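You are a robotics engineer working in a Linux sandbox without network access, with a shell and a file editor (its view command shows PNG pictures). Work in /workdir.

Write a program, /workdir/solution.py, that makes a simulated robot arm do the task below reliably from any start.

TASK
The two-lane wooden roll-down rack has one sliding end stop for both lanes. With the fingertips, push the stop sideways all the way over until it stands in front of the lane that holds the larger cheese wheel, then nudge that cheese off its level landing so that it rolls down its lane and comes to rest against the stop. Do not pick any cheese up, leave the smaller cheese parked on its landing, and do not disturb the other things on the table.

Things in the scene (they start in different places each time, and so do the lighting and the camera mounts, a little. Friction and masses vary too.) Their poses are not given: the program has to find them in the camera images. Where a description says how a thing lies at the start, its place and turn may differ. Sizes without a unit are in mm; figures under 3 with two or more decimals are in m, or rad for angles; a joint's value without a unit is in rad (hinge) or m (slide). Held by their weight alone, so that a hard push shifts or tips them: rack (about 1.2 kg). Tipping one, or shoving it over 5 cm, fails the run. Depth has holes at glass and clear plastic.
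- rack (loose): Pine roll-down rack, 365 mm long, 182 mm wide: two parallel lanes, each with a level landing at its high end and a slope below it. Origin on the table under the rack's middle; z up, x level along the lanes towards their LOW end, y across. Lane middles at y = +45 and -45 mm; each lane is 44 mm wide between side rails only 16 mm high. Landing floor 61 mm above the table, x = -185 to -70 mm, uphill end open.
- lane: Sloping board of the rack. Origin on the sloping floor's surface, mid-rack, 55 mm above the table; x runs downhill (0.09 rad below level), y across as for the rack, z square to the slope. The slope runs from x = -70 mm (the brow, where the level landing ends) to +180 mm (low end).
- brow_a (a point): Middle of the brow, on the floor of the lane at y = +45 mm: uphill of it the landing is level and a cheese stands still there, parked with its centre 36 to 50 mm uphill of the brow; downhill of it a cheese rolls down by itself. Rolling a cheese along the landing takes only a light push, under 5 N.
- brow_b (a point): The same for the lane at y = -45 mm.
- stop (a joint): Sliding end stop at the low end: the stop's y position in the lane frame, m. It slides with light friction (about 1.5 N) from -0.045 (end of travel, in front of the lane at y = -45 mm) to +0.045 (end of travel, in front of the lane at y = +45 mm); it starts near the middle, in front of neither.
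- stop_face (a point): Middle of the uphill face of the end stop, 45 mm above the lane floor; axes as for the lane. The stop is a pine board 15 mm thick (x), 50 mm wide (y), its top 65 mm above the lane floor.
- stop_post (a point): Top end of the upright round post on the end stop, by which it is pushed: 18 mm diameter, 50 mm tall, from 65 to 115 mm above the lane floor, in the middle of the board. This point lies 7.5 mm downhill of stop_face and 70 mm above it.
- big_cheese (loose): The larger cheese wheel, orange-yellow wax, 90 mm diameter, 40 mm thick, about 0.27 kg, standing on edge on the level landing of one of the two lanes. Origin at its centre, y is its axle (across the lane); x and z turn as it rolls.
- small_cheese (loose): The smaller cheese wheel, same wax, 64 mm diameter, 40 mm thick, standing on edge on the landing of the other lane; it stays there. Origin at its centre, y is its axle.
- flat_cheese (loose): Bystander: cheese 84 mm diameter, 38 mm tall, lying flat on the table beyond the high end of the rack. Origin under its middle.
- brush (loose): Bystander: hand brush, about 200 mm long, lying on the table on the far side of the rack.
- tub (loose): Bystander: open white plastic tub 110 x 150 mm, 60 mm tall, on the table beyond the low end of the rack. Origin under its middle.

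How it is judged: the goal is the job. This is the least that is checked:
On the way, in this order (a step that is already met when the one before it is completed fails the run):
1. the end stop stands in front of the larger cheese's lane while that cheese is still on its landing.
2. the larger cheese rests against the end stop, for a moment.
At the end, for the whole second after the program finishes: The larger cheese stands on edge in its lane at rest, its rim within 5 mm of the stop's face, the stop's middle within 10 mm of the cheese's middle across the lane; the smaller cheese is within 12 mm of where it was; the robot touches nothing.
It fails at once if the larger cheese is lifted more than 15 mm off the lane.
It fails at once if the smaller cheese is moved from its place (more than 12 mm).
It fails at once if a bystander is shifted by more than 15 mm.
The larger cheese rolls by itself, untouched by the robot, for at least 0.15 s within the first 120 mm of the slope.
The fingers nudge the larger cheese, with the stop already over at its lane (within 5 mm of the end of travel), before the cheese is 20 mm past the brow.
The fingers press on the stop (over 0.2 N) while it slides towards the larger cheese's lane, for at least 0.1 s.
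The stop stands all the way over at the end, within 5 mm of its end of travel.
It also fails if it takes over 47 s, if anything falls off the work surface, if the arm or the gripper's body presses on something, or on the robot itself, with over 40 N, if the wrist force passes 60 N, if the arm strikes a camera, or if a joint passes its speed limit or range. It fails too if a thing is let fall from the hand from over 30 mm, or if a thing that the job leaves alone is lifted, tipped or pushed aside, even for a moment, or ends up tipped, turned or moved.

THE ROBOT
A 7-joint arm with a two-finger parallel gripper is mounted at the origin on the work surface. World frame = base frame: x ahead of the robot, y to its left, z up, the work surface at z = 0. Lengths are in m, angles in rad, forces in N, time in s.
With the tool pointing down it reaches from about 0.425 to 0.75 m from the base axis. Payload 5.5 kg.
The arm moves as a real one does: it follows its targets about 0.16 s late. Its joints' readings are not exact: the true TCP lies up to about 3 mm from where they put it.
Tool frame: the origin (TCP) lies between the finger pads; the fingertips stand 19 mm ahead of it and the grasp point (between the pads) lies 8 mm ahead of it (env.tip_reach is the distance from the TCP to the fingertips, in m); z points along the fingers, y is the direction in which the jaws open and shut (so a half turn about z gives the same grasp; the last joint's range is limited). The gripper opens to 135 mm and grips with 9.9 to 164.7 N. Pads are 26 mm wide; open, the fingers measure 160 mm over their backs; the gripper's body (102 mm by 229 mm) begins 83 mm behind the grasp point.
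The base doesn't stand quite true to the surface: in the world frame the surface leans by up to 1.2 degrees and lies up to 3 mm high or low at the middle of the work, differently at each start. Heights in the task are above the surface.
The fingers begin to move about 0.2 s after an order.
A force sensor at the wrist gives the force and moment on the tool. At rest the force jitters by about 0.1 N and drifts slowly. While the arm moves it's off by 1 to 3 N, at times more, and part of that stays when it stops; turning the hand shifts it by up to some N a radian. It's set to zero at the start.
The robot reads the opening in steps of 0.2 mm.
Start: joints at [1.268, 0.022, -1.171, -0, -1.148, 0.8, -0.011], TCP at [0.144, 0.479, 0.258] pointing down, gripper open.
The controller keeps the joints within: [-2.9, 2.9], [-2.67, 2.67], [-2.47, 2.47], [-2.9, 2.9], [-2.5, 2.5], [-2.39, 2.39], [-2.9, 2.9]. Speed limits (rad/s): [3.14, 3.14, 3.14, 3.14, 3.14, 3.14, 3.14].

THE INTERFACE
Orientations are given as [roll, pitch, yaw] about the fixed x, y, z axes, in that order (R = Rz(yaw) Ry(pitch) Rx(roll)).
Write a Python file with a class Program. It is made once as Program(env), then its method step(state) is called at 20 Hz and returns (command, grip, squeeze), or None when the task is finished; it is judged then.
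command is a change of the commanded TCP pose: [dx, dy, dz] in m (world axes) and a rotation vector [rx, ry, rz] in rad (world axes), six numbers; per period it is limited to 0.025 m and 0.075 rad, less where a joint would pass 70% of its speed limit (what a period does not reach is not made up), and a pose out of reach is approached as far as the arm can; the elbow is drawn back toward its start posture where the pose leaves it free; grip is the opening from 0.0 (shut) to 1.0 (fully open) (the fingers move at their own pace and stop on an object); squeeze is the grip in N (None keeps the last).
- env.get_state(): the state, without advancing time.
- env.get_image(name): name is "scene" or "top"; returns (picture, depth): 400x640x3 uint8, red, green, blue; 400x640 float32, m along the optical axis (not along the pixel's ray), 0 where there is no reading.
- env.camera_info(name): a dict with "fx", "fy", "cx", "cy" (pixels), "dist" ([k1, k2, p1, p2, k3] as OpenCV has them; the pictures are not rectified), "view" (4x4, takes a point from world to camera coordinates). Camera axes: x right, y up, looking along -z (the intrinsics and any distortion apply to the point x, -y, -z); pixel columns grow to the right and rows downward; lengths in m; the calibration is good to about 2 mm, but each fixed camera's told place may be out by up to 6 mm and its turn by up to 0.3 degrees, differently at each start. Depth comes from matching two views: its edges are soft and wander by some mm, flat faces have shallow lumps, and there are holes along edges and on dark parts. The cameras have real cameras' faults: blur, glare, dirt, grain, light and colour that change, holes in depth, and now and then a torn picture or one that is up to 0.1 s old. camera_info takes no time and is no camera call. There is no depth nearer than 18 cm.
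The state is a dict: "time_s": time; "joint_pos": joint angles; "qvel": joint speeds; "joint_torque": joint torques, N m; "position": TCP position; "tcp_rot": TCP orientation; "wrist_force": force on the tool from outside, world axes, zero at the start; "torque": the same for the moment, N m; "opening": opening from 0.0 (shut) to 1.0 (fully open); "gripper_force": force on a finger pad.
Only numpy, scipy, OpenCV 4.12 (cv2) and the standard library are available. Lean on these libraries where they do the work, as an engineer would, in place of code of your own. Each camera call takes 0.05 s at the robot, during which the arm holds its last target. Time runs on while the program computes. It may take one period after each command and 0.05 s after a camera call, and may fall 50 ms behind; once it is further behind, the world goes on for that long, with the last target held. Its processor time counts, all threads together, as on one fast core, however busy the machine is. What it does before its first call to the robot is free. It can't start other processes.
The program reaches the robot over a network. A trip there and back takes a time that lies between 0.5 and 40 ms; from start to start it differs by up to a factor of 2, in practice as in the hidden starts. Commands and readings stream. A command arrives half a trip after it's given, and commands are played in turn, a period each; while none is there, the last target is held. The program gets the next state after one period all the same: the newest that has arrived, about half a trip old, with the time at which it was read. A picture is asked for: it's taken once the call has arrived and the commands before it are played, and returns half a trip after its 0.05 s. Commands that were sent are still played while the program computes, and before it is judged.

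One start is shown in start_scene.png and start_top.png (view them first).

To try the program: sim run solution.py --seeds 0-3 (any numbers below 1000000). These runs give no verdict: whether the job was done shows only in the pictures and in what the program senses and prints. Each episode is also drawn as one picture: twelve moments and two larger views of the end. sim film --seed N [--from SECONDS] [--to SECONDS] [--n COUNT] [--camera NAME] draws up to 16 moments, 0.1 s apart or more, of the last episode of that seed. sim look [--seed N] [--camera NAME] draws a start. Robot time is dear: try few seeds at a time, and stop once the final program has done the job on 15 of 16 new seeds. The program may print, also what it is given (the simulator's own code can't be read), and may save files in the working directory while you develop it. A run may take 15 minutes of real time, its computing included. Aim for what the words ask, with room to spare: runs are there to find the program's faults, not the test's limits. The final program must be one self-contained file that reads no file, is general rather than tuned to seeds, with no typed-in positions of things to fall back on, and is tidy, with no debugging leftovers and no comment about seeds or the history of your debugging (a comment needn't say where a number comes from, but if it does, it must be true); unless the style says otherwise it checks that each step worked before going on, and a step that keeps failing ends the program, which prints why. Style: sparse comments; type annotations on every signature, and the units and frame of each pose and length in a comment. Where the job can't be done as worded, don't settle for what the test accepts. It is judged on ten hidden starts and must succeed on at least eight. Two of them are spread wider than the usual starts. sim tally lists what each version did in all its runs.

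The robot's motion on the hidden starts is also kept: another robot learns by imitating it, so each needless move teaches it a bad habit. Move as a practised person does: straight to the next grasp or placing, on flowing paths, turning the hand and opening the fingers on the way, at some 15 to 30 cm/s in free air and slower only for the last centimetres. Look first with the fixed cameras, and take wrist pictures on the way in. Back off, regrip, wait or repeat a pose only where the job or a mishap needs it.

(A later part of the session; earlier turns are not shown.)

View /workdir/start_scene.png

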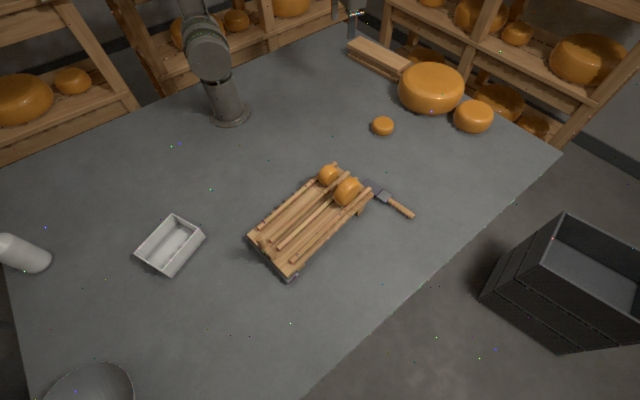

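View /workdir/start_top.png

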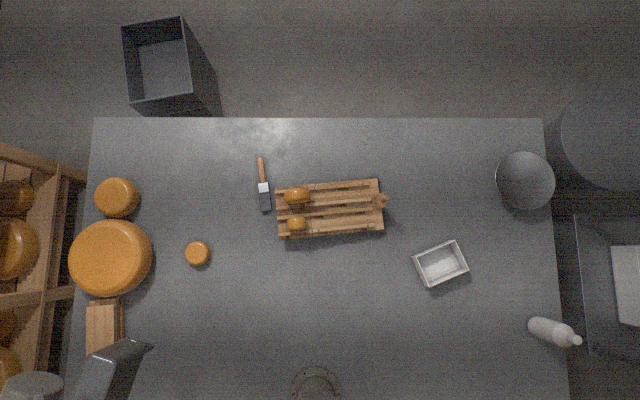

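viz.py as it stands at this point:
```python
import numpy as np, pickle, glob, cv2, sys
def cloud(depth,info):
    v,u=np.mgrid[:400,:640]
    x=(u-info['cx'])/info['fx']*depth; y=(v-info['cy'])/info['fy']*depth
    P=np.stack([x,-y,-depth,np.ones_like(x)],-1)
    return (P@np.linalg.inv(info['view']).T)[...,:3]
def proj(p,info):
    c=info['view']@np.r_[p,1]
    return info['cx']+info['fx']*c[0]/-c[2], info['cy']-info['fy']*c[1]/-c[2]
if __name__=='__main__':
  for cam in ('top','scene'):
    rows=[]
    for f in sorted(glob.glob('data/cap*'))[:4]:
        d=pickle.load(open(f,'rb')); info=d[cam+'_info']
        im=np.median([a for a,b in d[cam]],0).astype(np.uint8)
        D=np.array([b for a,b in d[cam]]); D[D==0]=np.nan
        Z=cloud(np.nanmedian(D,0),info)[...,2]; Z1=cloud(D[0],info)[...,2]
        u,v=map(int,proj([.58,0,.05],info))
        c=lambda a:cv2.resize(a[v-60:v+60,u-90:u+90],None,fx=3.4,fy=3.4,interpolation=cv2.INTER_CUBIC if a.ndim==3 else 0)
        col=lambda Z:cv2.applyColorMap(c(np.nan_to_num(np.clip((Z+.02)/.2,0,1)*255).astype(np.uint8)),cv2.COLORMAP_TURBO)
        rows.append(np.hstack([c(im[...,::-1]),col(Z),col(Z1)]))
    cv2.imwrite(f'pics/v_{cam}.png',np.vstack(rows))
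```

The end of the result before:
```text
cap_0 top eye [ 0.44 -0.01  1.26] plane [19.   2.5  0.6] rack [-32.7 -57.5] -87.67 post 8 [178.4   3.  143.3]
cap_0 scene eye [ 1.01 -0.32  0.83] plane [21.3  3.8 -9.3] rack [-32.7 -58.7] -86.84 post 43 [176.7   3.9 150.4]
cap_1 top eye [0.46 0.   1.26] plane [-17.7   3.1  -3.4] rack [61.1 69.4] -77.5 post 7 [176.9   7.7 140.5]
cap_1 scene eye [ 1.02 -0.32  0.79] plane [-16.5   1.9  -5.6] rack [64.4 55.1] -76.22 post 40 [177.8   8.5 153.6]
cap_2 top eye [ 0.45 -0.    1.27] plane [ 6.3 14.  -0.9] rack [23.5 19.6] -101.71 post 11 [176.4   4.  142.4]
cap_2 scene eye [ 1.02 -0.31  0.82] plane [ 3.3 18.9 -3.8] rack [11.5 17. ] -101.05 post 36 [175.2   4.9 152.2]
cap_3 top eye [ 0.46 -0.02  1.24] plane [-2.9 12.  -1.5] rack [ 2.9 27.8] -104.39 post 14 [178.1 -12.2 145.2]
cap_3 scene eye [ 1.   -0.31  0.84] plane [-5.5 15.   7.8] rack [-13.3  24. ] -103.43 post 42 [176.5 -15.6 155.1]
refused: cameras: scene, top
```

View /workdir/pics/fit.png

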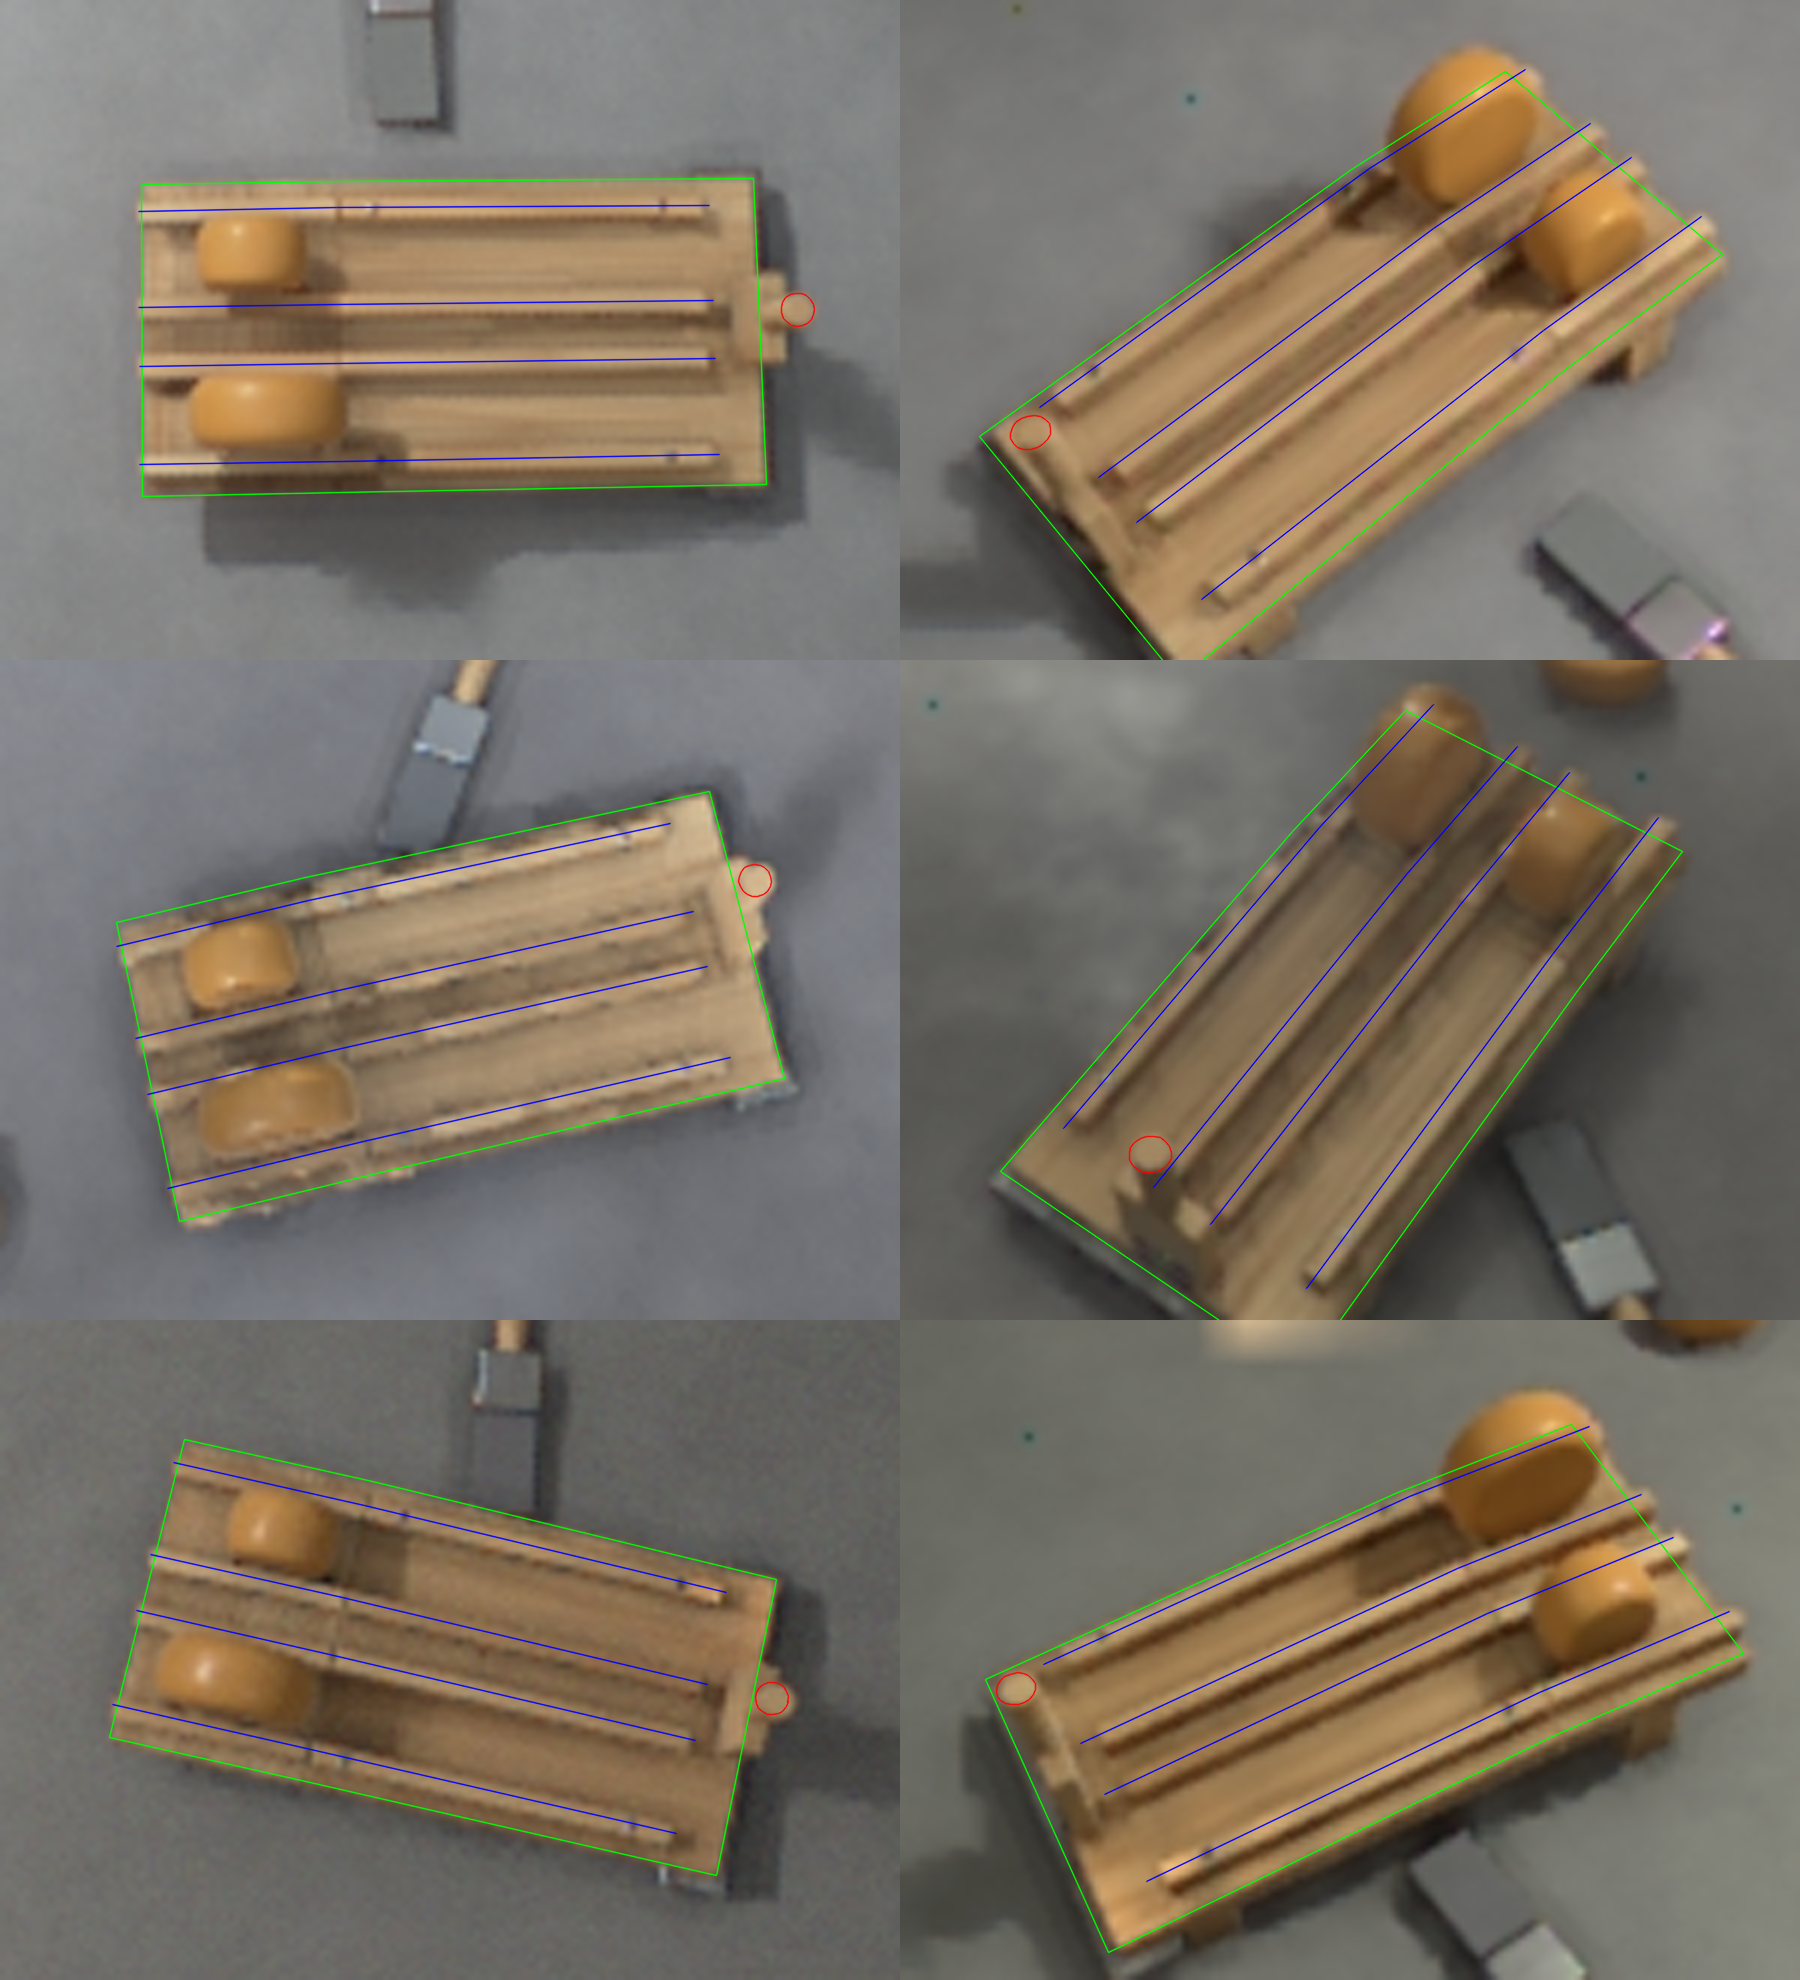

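```bash
cd /workdir; cat > probe.py <<'E'
import numpy as np, pickle
from scipy.spatial.transform import Rotation as Ro
class Program:
    def __init__(self, env):
        self.env=env; self.g=None; self.log=[]; self.shots=[]
    def step(self, s):
        self.s=s
        if self.g is None: self.g=self.run()
        c=next(self.g,None)
        self.log.append((s,self.p.copy()))
        if c is None: pickle.dump((self.log,self.shots,{n:self.env.camera_info(n) for n in('top','scene')}),open('data/probe.pkl','wb'))
        return c
    def go(self,p,yaw,T,lin=False):
        p0,y0=self.p.copy(),self.yaw; n=int(T*20)
        for i in range(1,n+1):
            t=i/n; u=t if lin else t*t*(3-2*t)
            q=p0+(np.array(p)-p0)*u; y=y0+(yaw-y0)*u
            c=np.r_[q-self.p,0,0,y-self.yaw]; self.p,self.yaw=q,y
            yield c,0.,20.
    def shot(self):
        self.shots.append((self.s,{n:[self.env.get_image(n) for i in range(3)] for n in('top','scene')}))
    def run(self):
        self.p=self.s['position'].copy(); self.yaw=self.s['tcp_rot'][2]
        yield from self.go([.5,.25,.26],-1.57,1.8)
        yield from self.go([.58,-.18,.25],-1.57,2)
        yield from self.go(self.p,-1.57,.5); self.shot()
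        yield from self.go([.63,-.18,.25],-1.57,1.3,True)
        yield from self.go([.65,-.18,.25],-1.57,1.3,True)
        yield from self.go(self.p,-1.57,.5)
        yield from self.go([.70,-.2,.42],-1.9,1.2)
        yield from self.go(self.p,-1.9,.5); self.shot()
        yield from self.go([.70,-.2,.42],-3.4,1.8)
        yield from self.go(self.p,-3.4,.5); self.shot()
E
sim run probe.py --seeds 3; ls . pics
cat > a.py <<'E'
import pickle,numpy as np,cv2
from viz import *
np.set_printoptions(suppress=True,linewidth=200)
log,shots,info=pickle.load(open('data/probe.pkl','rb'))
for s,p in log[60:160]: print(round(s['time_s'],2),(p*1e3).round(1),((s['position']-p)*1e3).round(1),s['wrist_force'].round(2),round(s['opening'],3))
print([round(s['opening'],2) for s,p in log[:50]]); print(log[80][0]['joint_pos'])
o=[]
for s,d in shots:
    im=np.median([a for a,b in d['scene']],0).astype(np.uint8)[...,::-1]
    u,v=map(int,proj(s['position'],info['scene']))
    o.append(cv2.resize(im[v-130:v+40,u-85:u+85],None,fx=4,fy=4,interpolation=cv2.INTER_CUBIC))
cv2.imwrite('pics/g.png',np.hstack(o))
E
python3 a.py
```

View /workdir/pics/g.png

```text
seed 3: ran (14.11 s)
  peaks (forces smoothed over 0.04 s; joint_speed as a share of its limit): {'wrist_N': 1.29, 'joint_speed': 0.64}
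seed 3 drawn, picture: /workdir/pics/film_5_3.png
1 run
.:
capture.py
data
p1.py
pics
probe.py
start_scene.png
start_top.png
viz.py

pics:
film_5_3.png
fit.png
v_scene.png
v_top.png
2.99 [554.7 -43.9 253.2] [-16.7  73.3   2.5] [-1.81 -0.05 -0.99] 0.004
3.04 [557.5 -58.8 252.8] [-16.2  72.4   2.2] [-1.35 -1.1  -0.7 ] 0.004
3.09 [560.1 -73.3 252.5] [-14.8  71.    2.1] [-2.89 -0.37 -0.63] 0.004
3.14 [562.7 -87.1 252.2] [-13.4  69.3   2.1] [-0.5   0.22  0.1 ] 0.004
3.19 [ 565.2 -100.3  251.9] [-13.   67.1   2.1] [-1.01 -0.24 -0.86] 0.004
3.24 [ 567.5 -112.8  251.6] [-12.7  64.6   2.1] [ 0.43 -1.14 -0.36] 0.004
3.29 [ 569.7 -124.5  251.3] [-12.3  61.7   2. ] [-0.12 -0.49 -0.78] 0.004
3.34 [ 571.7 -135.3  251. ] [-11.7  58.4   2. ] [-0.36 -1.28 -0.76] 0.004
3.39 [ 573.5 -145.1  250.8] [-11.1  54.8   1.9] [-0.73 -1.5  -0.52] 0.004
3.44 [ 575.1 -153.9  250.6] [-10.3  50.7   1.8] [-1.27 -0.09  0.1 ] 0.004
3.49 [ 576.6 -161.5  250.4] [-9.6 46.3  1.7] [-0.26 -0.72  0.17] 0.004
3.54 [ 577.8 -168.   250.3] [-8.8 41.4  1.6] [-0.65  0.45 -0.23] 0.004
3.59 [ 578.7 -173.1  250.2] [-7.9 36.2  1.5] [-0.31 -0.31  0.44] 0.004
3.64 [ 579.4 -176.9  250.1] [-6.9 30.7  1.4] [ 0.35 -1.11  0.21] 0.004
3.69 [ 579.9 -179.2  250. ] [-5.6 24.7  1.3] [ 0.43 -0.38  0.14] 0.004
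3.74 [ 580. -180.  250.] [-4.2 18.3  1.1] [ 0.23 -0.62  0.64] 0.004
3.79 [ 580. -180.  250.] [-2.9 12.4  1. ] [ 0.49 -0.15 -0.19] 0.004
3.84 [ 580. -180.  250.] [-1.9  7.9  0.8] [ 0.25 -0.89 -0.18] 0.004
3.89 [ 580. -180.  250.] [-1.2  4.7  0.7] [-0.01 -0.58 -0.26] 0.004
3.94 [ 580. -180.  250.] [-0.7  2.8  0.6] [-0.05 -0.13  0.01] 0.004
3.99 [ 580. -180.  250.] [-0.4  1.7  0.5] [ 0.13 -0.29 -0.14] 0.004
4.04 [ 580. -180.  250.] [-0.3  1.2  0.5] [ 0.12 -0.17 -0.1 ] 0.004
4.09 [ 580. -180.  250.] [-0.1  0.9  0.6] [-0.11  0.18  0.  ] 0.004
4.14 [ 580. -180.  250.] [-0.   0.8  0.6] [-0.04  0.07 -0.12] 0.004
4.19 [ 580. -180.  250.] [0.  0.7 0.6] [-0.09  0.26 -0.2 ] 0.004
4.24 [ 580. -180.  250.] [0.1 0.6 0.6] [-0.04  0.21 -0.19] 0.004
4.29 [ 581.9 -180.   250. ] [-1.8  0.6  0.6] [ 0.05  0.15 -0.06] 0.004
4.81 [ 583.8 -180.   250. ] [-3.7  0.3  0.6] [-0.17  0.13 -0.05] 0.004
4.86 [ 585.8 -180.   250. ] [-5.6  0.3  0.5] [-0.83  0.52 -0.41] 0.004
4.91 [ 587.7 -180.   250. ] [-7.1  0.2  0.5] [-0.8   0.64 -0.34] 0.004
4.96 [ 589.6 -180.   250. ] [-8.  -0.1  0.6] [-0.59  0.22 -0.29] 0.004
5.01 [ 591.5 -180.   250. ] [-8.5 -0.6  0.6] [-0.23  0.05 -0.22] 0.004
5.06 [ 593.5 -180.   250. ] [-8.8 -1.1  0.6] [ 0.01 -0.07 -0.13] 0.004
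5.11 [ 595.4 -180.   250. ] [-9.1 -1.6  0.6] [ 0.02 -0.53 -0.3 ] 0.004
5.16 [ 597.3 -180.   250. ] [-9.4 -2.1  0.5] [-0.07 -0.73 -0.21] 0.004
5.21 [ 599.2 -180.   250. ] [-9.4 -2.2  0.5] [-0.52 -0.48 -0.39] 0.004
5.26 [ 601.2 -180.   250. ] [-9.4 -2.   0.5] [ 0.21 -0.48 -0.15] 0.004
5.31 [ 603.1 -180.   250. ] [-9.3 -1.7  0.5] [ 0.16 -0.24 -0.51] 0.004
5.36 [ 605. -180.  250.] [-9.2 -1.4  0.5] [0.15 0.04 0.1 ] 0.004
5.41 [ 606.9 -180.   250. ] [-9.1 -1.   0.5] [-0.13 -0.03  0.08] 0.004
5.46 [ 608.8 -180.   250. ] [-9.  -0.7  0.5] [-0.16  0.08 -0.01] 0.004
5.51 [ 610.8 -180.   250. ] [-8.9 -0.4  0.5] [-0.25 -0.16 -0.57] 0.004
5.56 [ 612.7 -180.   250. ] [-8.8 -0.2  0.5] [ 0.31 -0.13 -0.43] 0.004
5.61 [ 614.6 -180.   250. ] [-8.8 -0.   0.6] [ 0.04 -0.09 -0.06] 0.004
5.66 [ 616.5 -180.   250. ] [-8.7  0.1  0.6] [-0.23 -0.04  0.  ] 0.004
5.71 [ 618.5 -180.   250. ] [-8.7  0.2  0.6] [-0.45  0.49  0.55] 0.004
5.76 [ 620.4 -180.   250. ] [-8.7  0.3  0.6] [-0.06  0.06  0.23] 0.004
5.81 [ 622.3 -180.   250. ] [-8.7  0.3  0.6] [-0.21 -0.03 -0.21] 0.004
5.86 [ 624.2 -180.   250. ] [-8.7  0.3  0.6] [-0.28 -0.09 -0.22] 0.004
5.91 [ 626.2 -180.   250. ] [-8.7  0.4  0.6] [-0.85  0.17 -0.26] 0.004
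5.96 [ 628.1 -180.   250. ] [-8.7  0.4  0.6] [-0.06 -0.   -0.16] 0.004
6.01 [ 630. -180.  250.] [-8.7  0.4  0.6] [-0.66 -0.05 -0.57] 0.004
6.06 [ 630.8 -180.   250. ] [-7.5  0.4  0.6] [-0.6  -0.31  0.1 ] 0.004
6.11 [ 631.5 -180.   250. ] [-6.4  0.4  0.6] [-0.06 -0.11  0.2 ] 0.004
6.16 [ 632.3 -180.   250. ] [-5.3  0.3  0.5] [-0.11 -0.39 -0.13] 0.004
6.21 [ 633.1 -180.   250. ] [-4.4  0.3  0.5] [-0.13 -0.34  0.18] 0.004
6.26 [ 633.8 -180.   250. ] [-4.   0.3  0.5] [-0.11  0.48  0.05] 0.004
6.31 [ 634.6 -180.   250. ] [-3.7  0.3  0.5] [-0.31  0.18 -0.11] 0.004
6.36 [ 635.4 -180.   250. ] [-3.6  0.4  0.5] [-0.08  0.3  -0.33] 0.004
6.41 [ 636.2 -180.   250. ] [-3.5  0.3  0.5] [ 0.21  0.34 -0.33] 0.004
6.46 [ 636.9 -180.   250. ] [-3.5  0.3  0.6] [-0.07 -0.15 -0.12] 0.004
6.51 [ 637.7 -180.   250. ] [-3.4  0.3  0.6] [-0.29 -0.13  0.06] 0.004
6.56 [ 638.5 -180.   250. ] [-3.4  0.3  0.6] [-0.26  0.07 -0.02] 0.004
6.61 [ 639.2 -180.   250. ] [-3.4  0.3  0.6] [-0.08  0.13  0.18] 0.004
6.66 [ 640. -180.  250.] [-3.4  0.3  0.6] [-0.23  0.54 -0.15] 0.004
6.71 [ 640.8 -180.   250. ] [-3.4  0.3  0.6] [-0.34  0.24 -0.18] 0.004
6.76 [ 641.5 -180.   250. ] [-3.4  0.3  0.6] [ 0.01  0.37 -0.04] 0.004
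6.81 [ 642.3 -180.   250. ] [-3.4  0.3  0.6] [-0.15  0.11 -0.05] 0.004
6.86 [ 643.1 -180.   250. ] [-3.4  0.3  0.6] [-0.35  0.24 -0.38] 0.004
6.91 [ 643.8 -180.   250. ] [-3.4  0.3  0.6] [-0.09 -0.09 -0.13] 0.004
6.96 [ 644.6 -180.   250. ] [-3.4  0.3  0.6] [-0.26  0.23 -0.14] 0.004
7.01 [ 645.4 -180.   250. ] [-3.4  0.3  0.6] [ 0.   -0.11 -0.24] 0.004
7.06 [ 646.2 -180.   250. ] [-3.4  0.3  0.6] [-0.09 -0.12 -0.07] 0.004
7.11 [ 646.9 -180.   250. ] [-3.4  0.3  0.6] [-0.    0.01 -0.21] 0.004
7.16 [ 647.7 -180.   250. ] [-3.4  0.3  0.5] [-0.26 -0.22 -0.33] 0.004
7.21 [ 648.5 -180.   250. ] [-3.4  0.3  0.5] [-0.16  0.08 -0.24] 0.004
7.26 [ 649.2 -180.   250. ] [-3.4  0.3  0.5] [-0.1  -0.11 -0.37] 0.004
7.31 [ 650. -180.  250.] [-3.4  0.3  0.5] [-0.32 -0.34 -0.39] 0.004
7.36 [ 650. -180.  250.] [-2.6  0.3  0.5] [-0.34 -0.08 -0.33] 0.004
7.41 [ 650. -180.  250.] [-1.9  0.3  0.5] [-0.24  0.   -0.51] 0.004
7.46 [ 650. -180.  250.] [-1.1  0.3  0.5] [-0.31 -0.03 -0.23] 0.004
7.51 [ 650. -180.  250.] [-0.6  0.3  0.5] [ 0.07 -0.13 -0.45] 0.004
7.56 [ 650. -180.  250.] [-0.2  0.3  0.5] [-0.04 -0.15 -0.3 ] 0.004
7.61 [ 650. -180.  250.] [-0.1  0.3  0.5] [-0.19 -0.09 -0.23] 0.004
7.66 [ 650. -180.  250.] [0.  0.3 0.5] [-0.22 -0.15 -0.28] 0.004
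7.71 [ 650. -180.  250.] [0.1 0.3 0.5] [-0.25 -0.09 -0.17] 0.004
7.76 [ 650. -180.  250.] [0.1 0.3 0.6] [-0.27 -0.12 -0.17] 0.004
7.81 [ 650. -180.  250.] [0.2 0.3 0.6] [-0.36 -0.27 -0.13] 0.004
7.86 [ 650.3 -180.1  250.9] [-0.   0.4 -0.2] [-0.3  -0.14 -0.18] 0.004
7.91 [ 651.  -180.4  253.3] [-0.7  0.7 -2.7] [-0.22 -0.11 -0.2 ] 0.004
7.96 [ 652.1 -180.9  257.3] [-1.8  1.1 -6.6] [-0.14 -0.18 -0.25] 0.004
8.01 [ 653.7 -181.5  262.6] [ -3.5   1.8 -11.7] [-0.19 -0.2  -0.44] 0.004
8.06 [ 655.6 -182.2  269.1] [ -5.2   2.5 -17.2] [-0.21 -0.12 -0.85] 0.004
8.11 [ 657.8 -183.1  276.6] [ -6.8   3.2 -22.7] [-0.24 -0.2  -0.49] 0.004
8.16 [ 660.3 -184.1  284.9] [ -8.3   3.9 -27.8] [-0.77 -0.22 -1.18] 0.004
8.21 [ 663.  -185.2  294.1] [ -9.5   4.6 -32.4] [-1.32 -0.37 -1.58] 0.004
8.26 [ 665.8 -186.3  303.8] [-10.5   5.2 -36.4] [-1.55  0.8  -0.79] 0.004
8.31 [ 668.8 -187.5  313.9] [-11.4   5.8 -39.8] [-0.62  0.13 -0.39] 0.004
8.36 [ 671.9 -188.8  324.4] [-12.    6.3 -42.6] [ 0.3  -0.04 -0.53] 0.004
8.41 [ 675. -190.  335.] [-12.5   6.8 -44.7] [-0.52 -0.93 -0.44] 0.004
[1.0, 1.0, 1.0, 1.0, 1.0, 0.99, 0.94, 0.87, 0.8, 0.73, 0.65, 0.58, 0.5, 0.43, 0.35, 0.28, 0.21, 0.13, 0.06, 0.02, 0.01, 0.0, 0.0, 0.0, 0.0, 0.0, 0.0, 0.0, 0.0, 0.0, 0.0, 0.0, 0.0, 0.0, 0.0, 0.0, 0.0, 0.0, 0.0, 0.0, 0.0, 0.0, 0.0, 0.0, 0.0, 0.0, 0.0, 0.0, 0.0, 0.0]
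[-0.30785802  0.31928778 -0.88972953  0.00007393 -0.98935967  0.94330443 -1.87920127]
```

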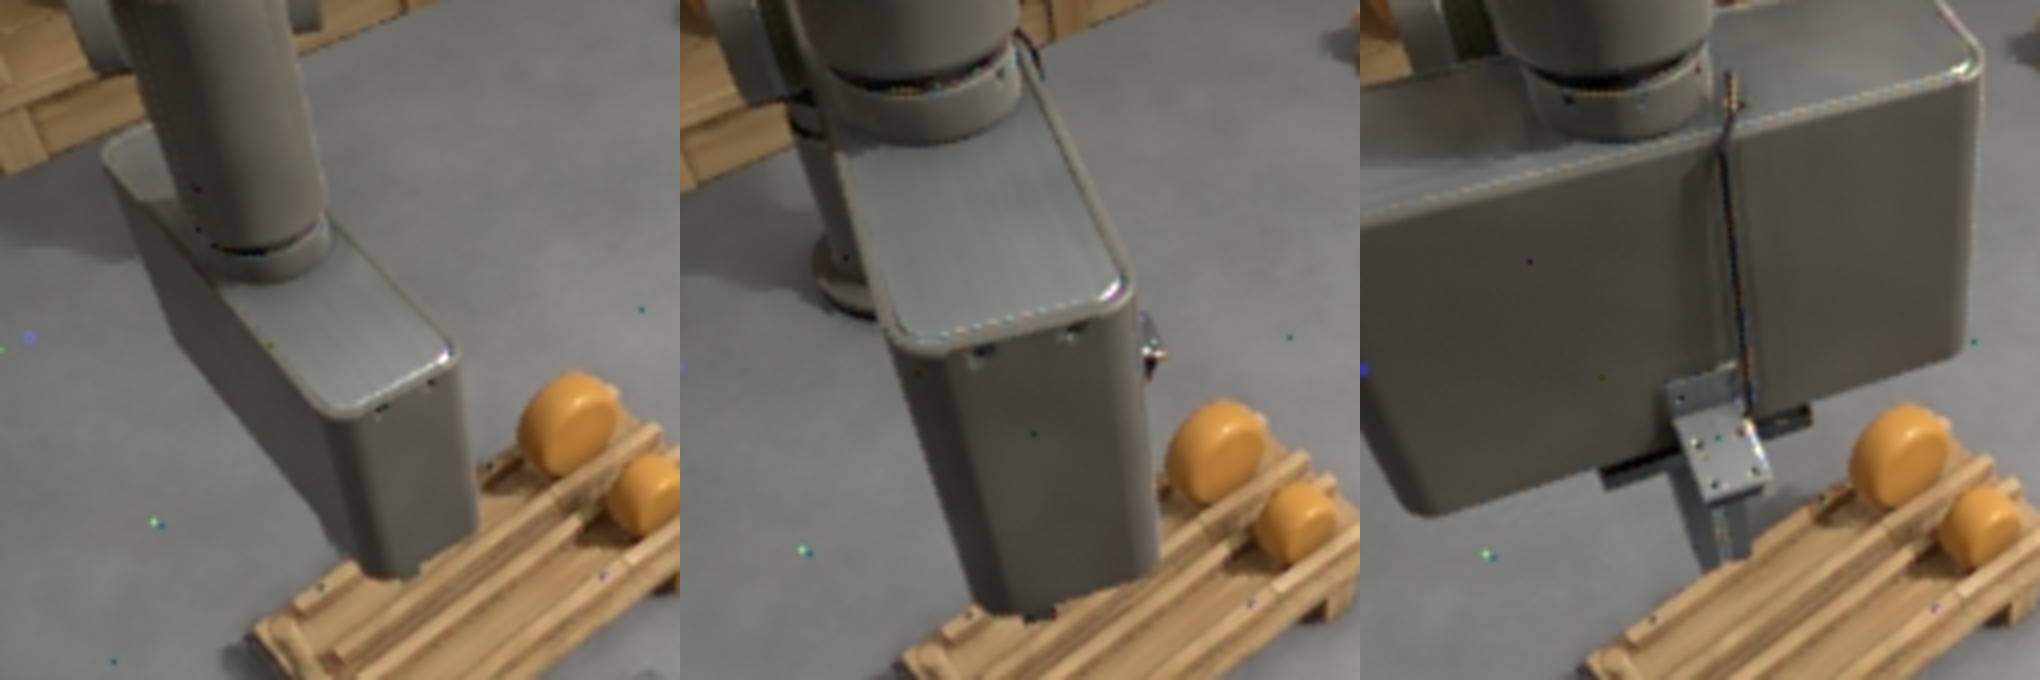

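View /workdir/pics/film_5_3.png

```bash
cd /workdir; cat > a.py <<'E'
import pickle,numpy as np,cv2,warnings
warnings.simplefilter('ignore')
from viz import *
from scipy.spatial.transform import Rotation as Ro
log,shots,info=pickle.load(open('data/probe.pkl','rb'))
rows=[]
for cam in('scene','top'):
  o=[]
  for s,d in shots:
    D=np.array([b for a,b in d[cam]]); D[D==0]=np.nan; D=np.nanmedian(D,0)
    P=cloud(D,info[cam])[np.isfinite(D)]
    Q=(P-s['position'])@Ro.from_euler('xyz',s['tcp_rot']).as_matrix()
    Q=Q[(abs(Q[:,0])<.12)&(abs(Q[:,1])<.15)&(Q[:,2]<.04)&(Q[:,2]>-.3)]
    for ax in(1,0):
        w=150 if ax else 100
        im=np.full((700,w*4,3),255,np.uint8)
        for g in range(-300,300,20):
            c=(200,200,200) if g else (0,0,255)
            cv2.line(im,(w*2+g*2,0),(w*2+g*2,700),c); cv2.line(im,(0,600+g*2),(600,600+g*2),c)
        for q in Q: cv2.circle(im,(int(w*2+q[ax]*2000),int(600+q[2]*2000)),1,(0,0,0),-1)
        o.append(im)
  rows.append(np.hstack(o[:2]+o[4:]))
cv2.imwrite('pics/g2.png',np.vstack(rows))
E
python3 a.py
```

View /workdir/pics/g2.png

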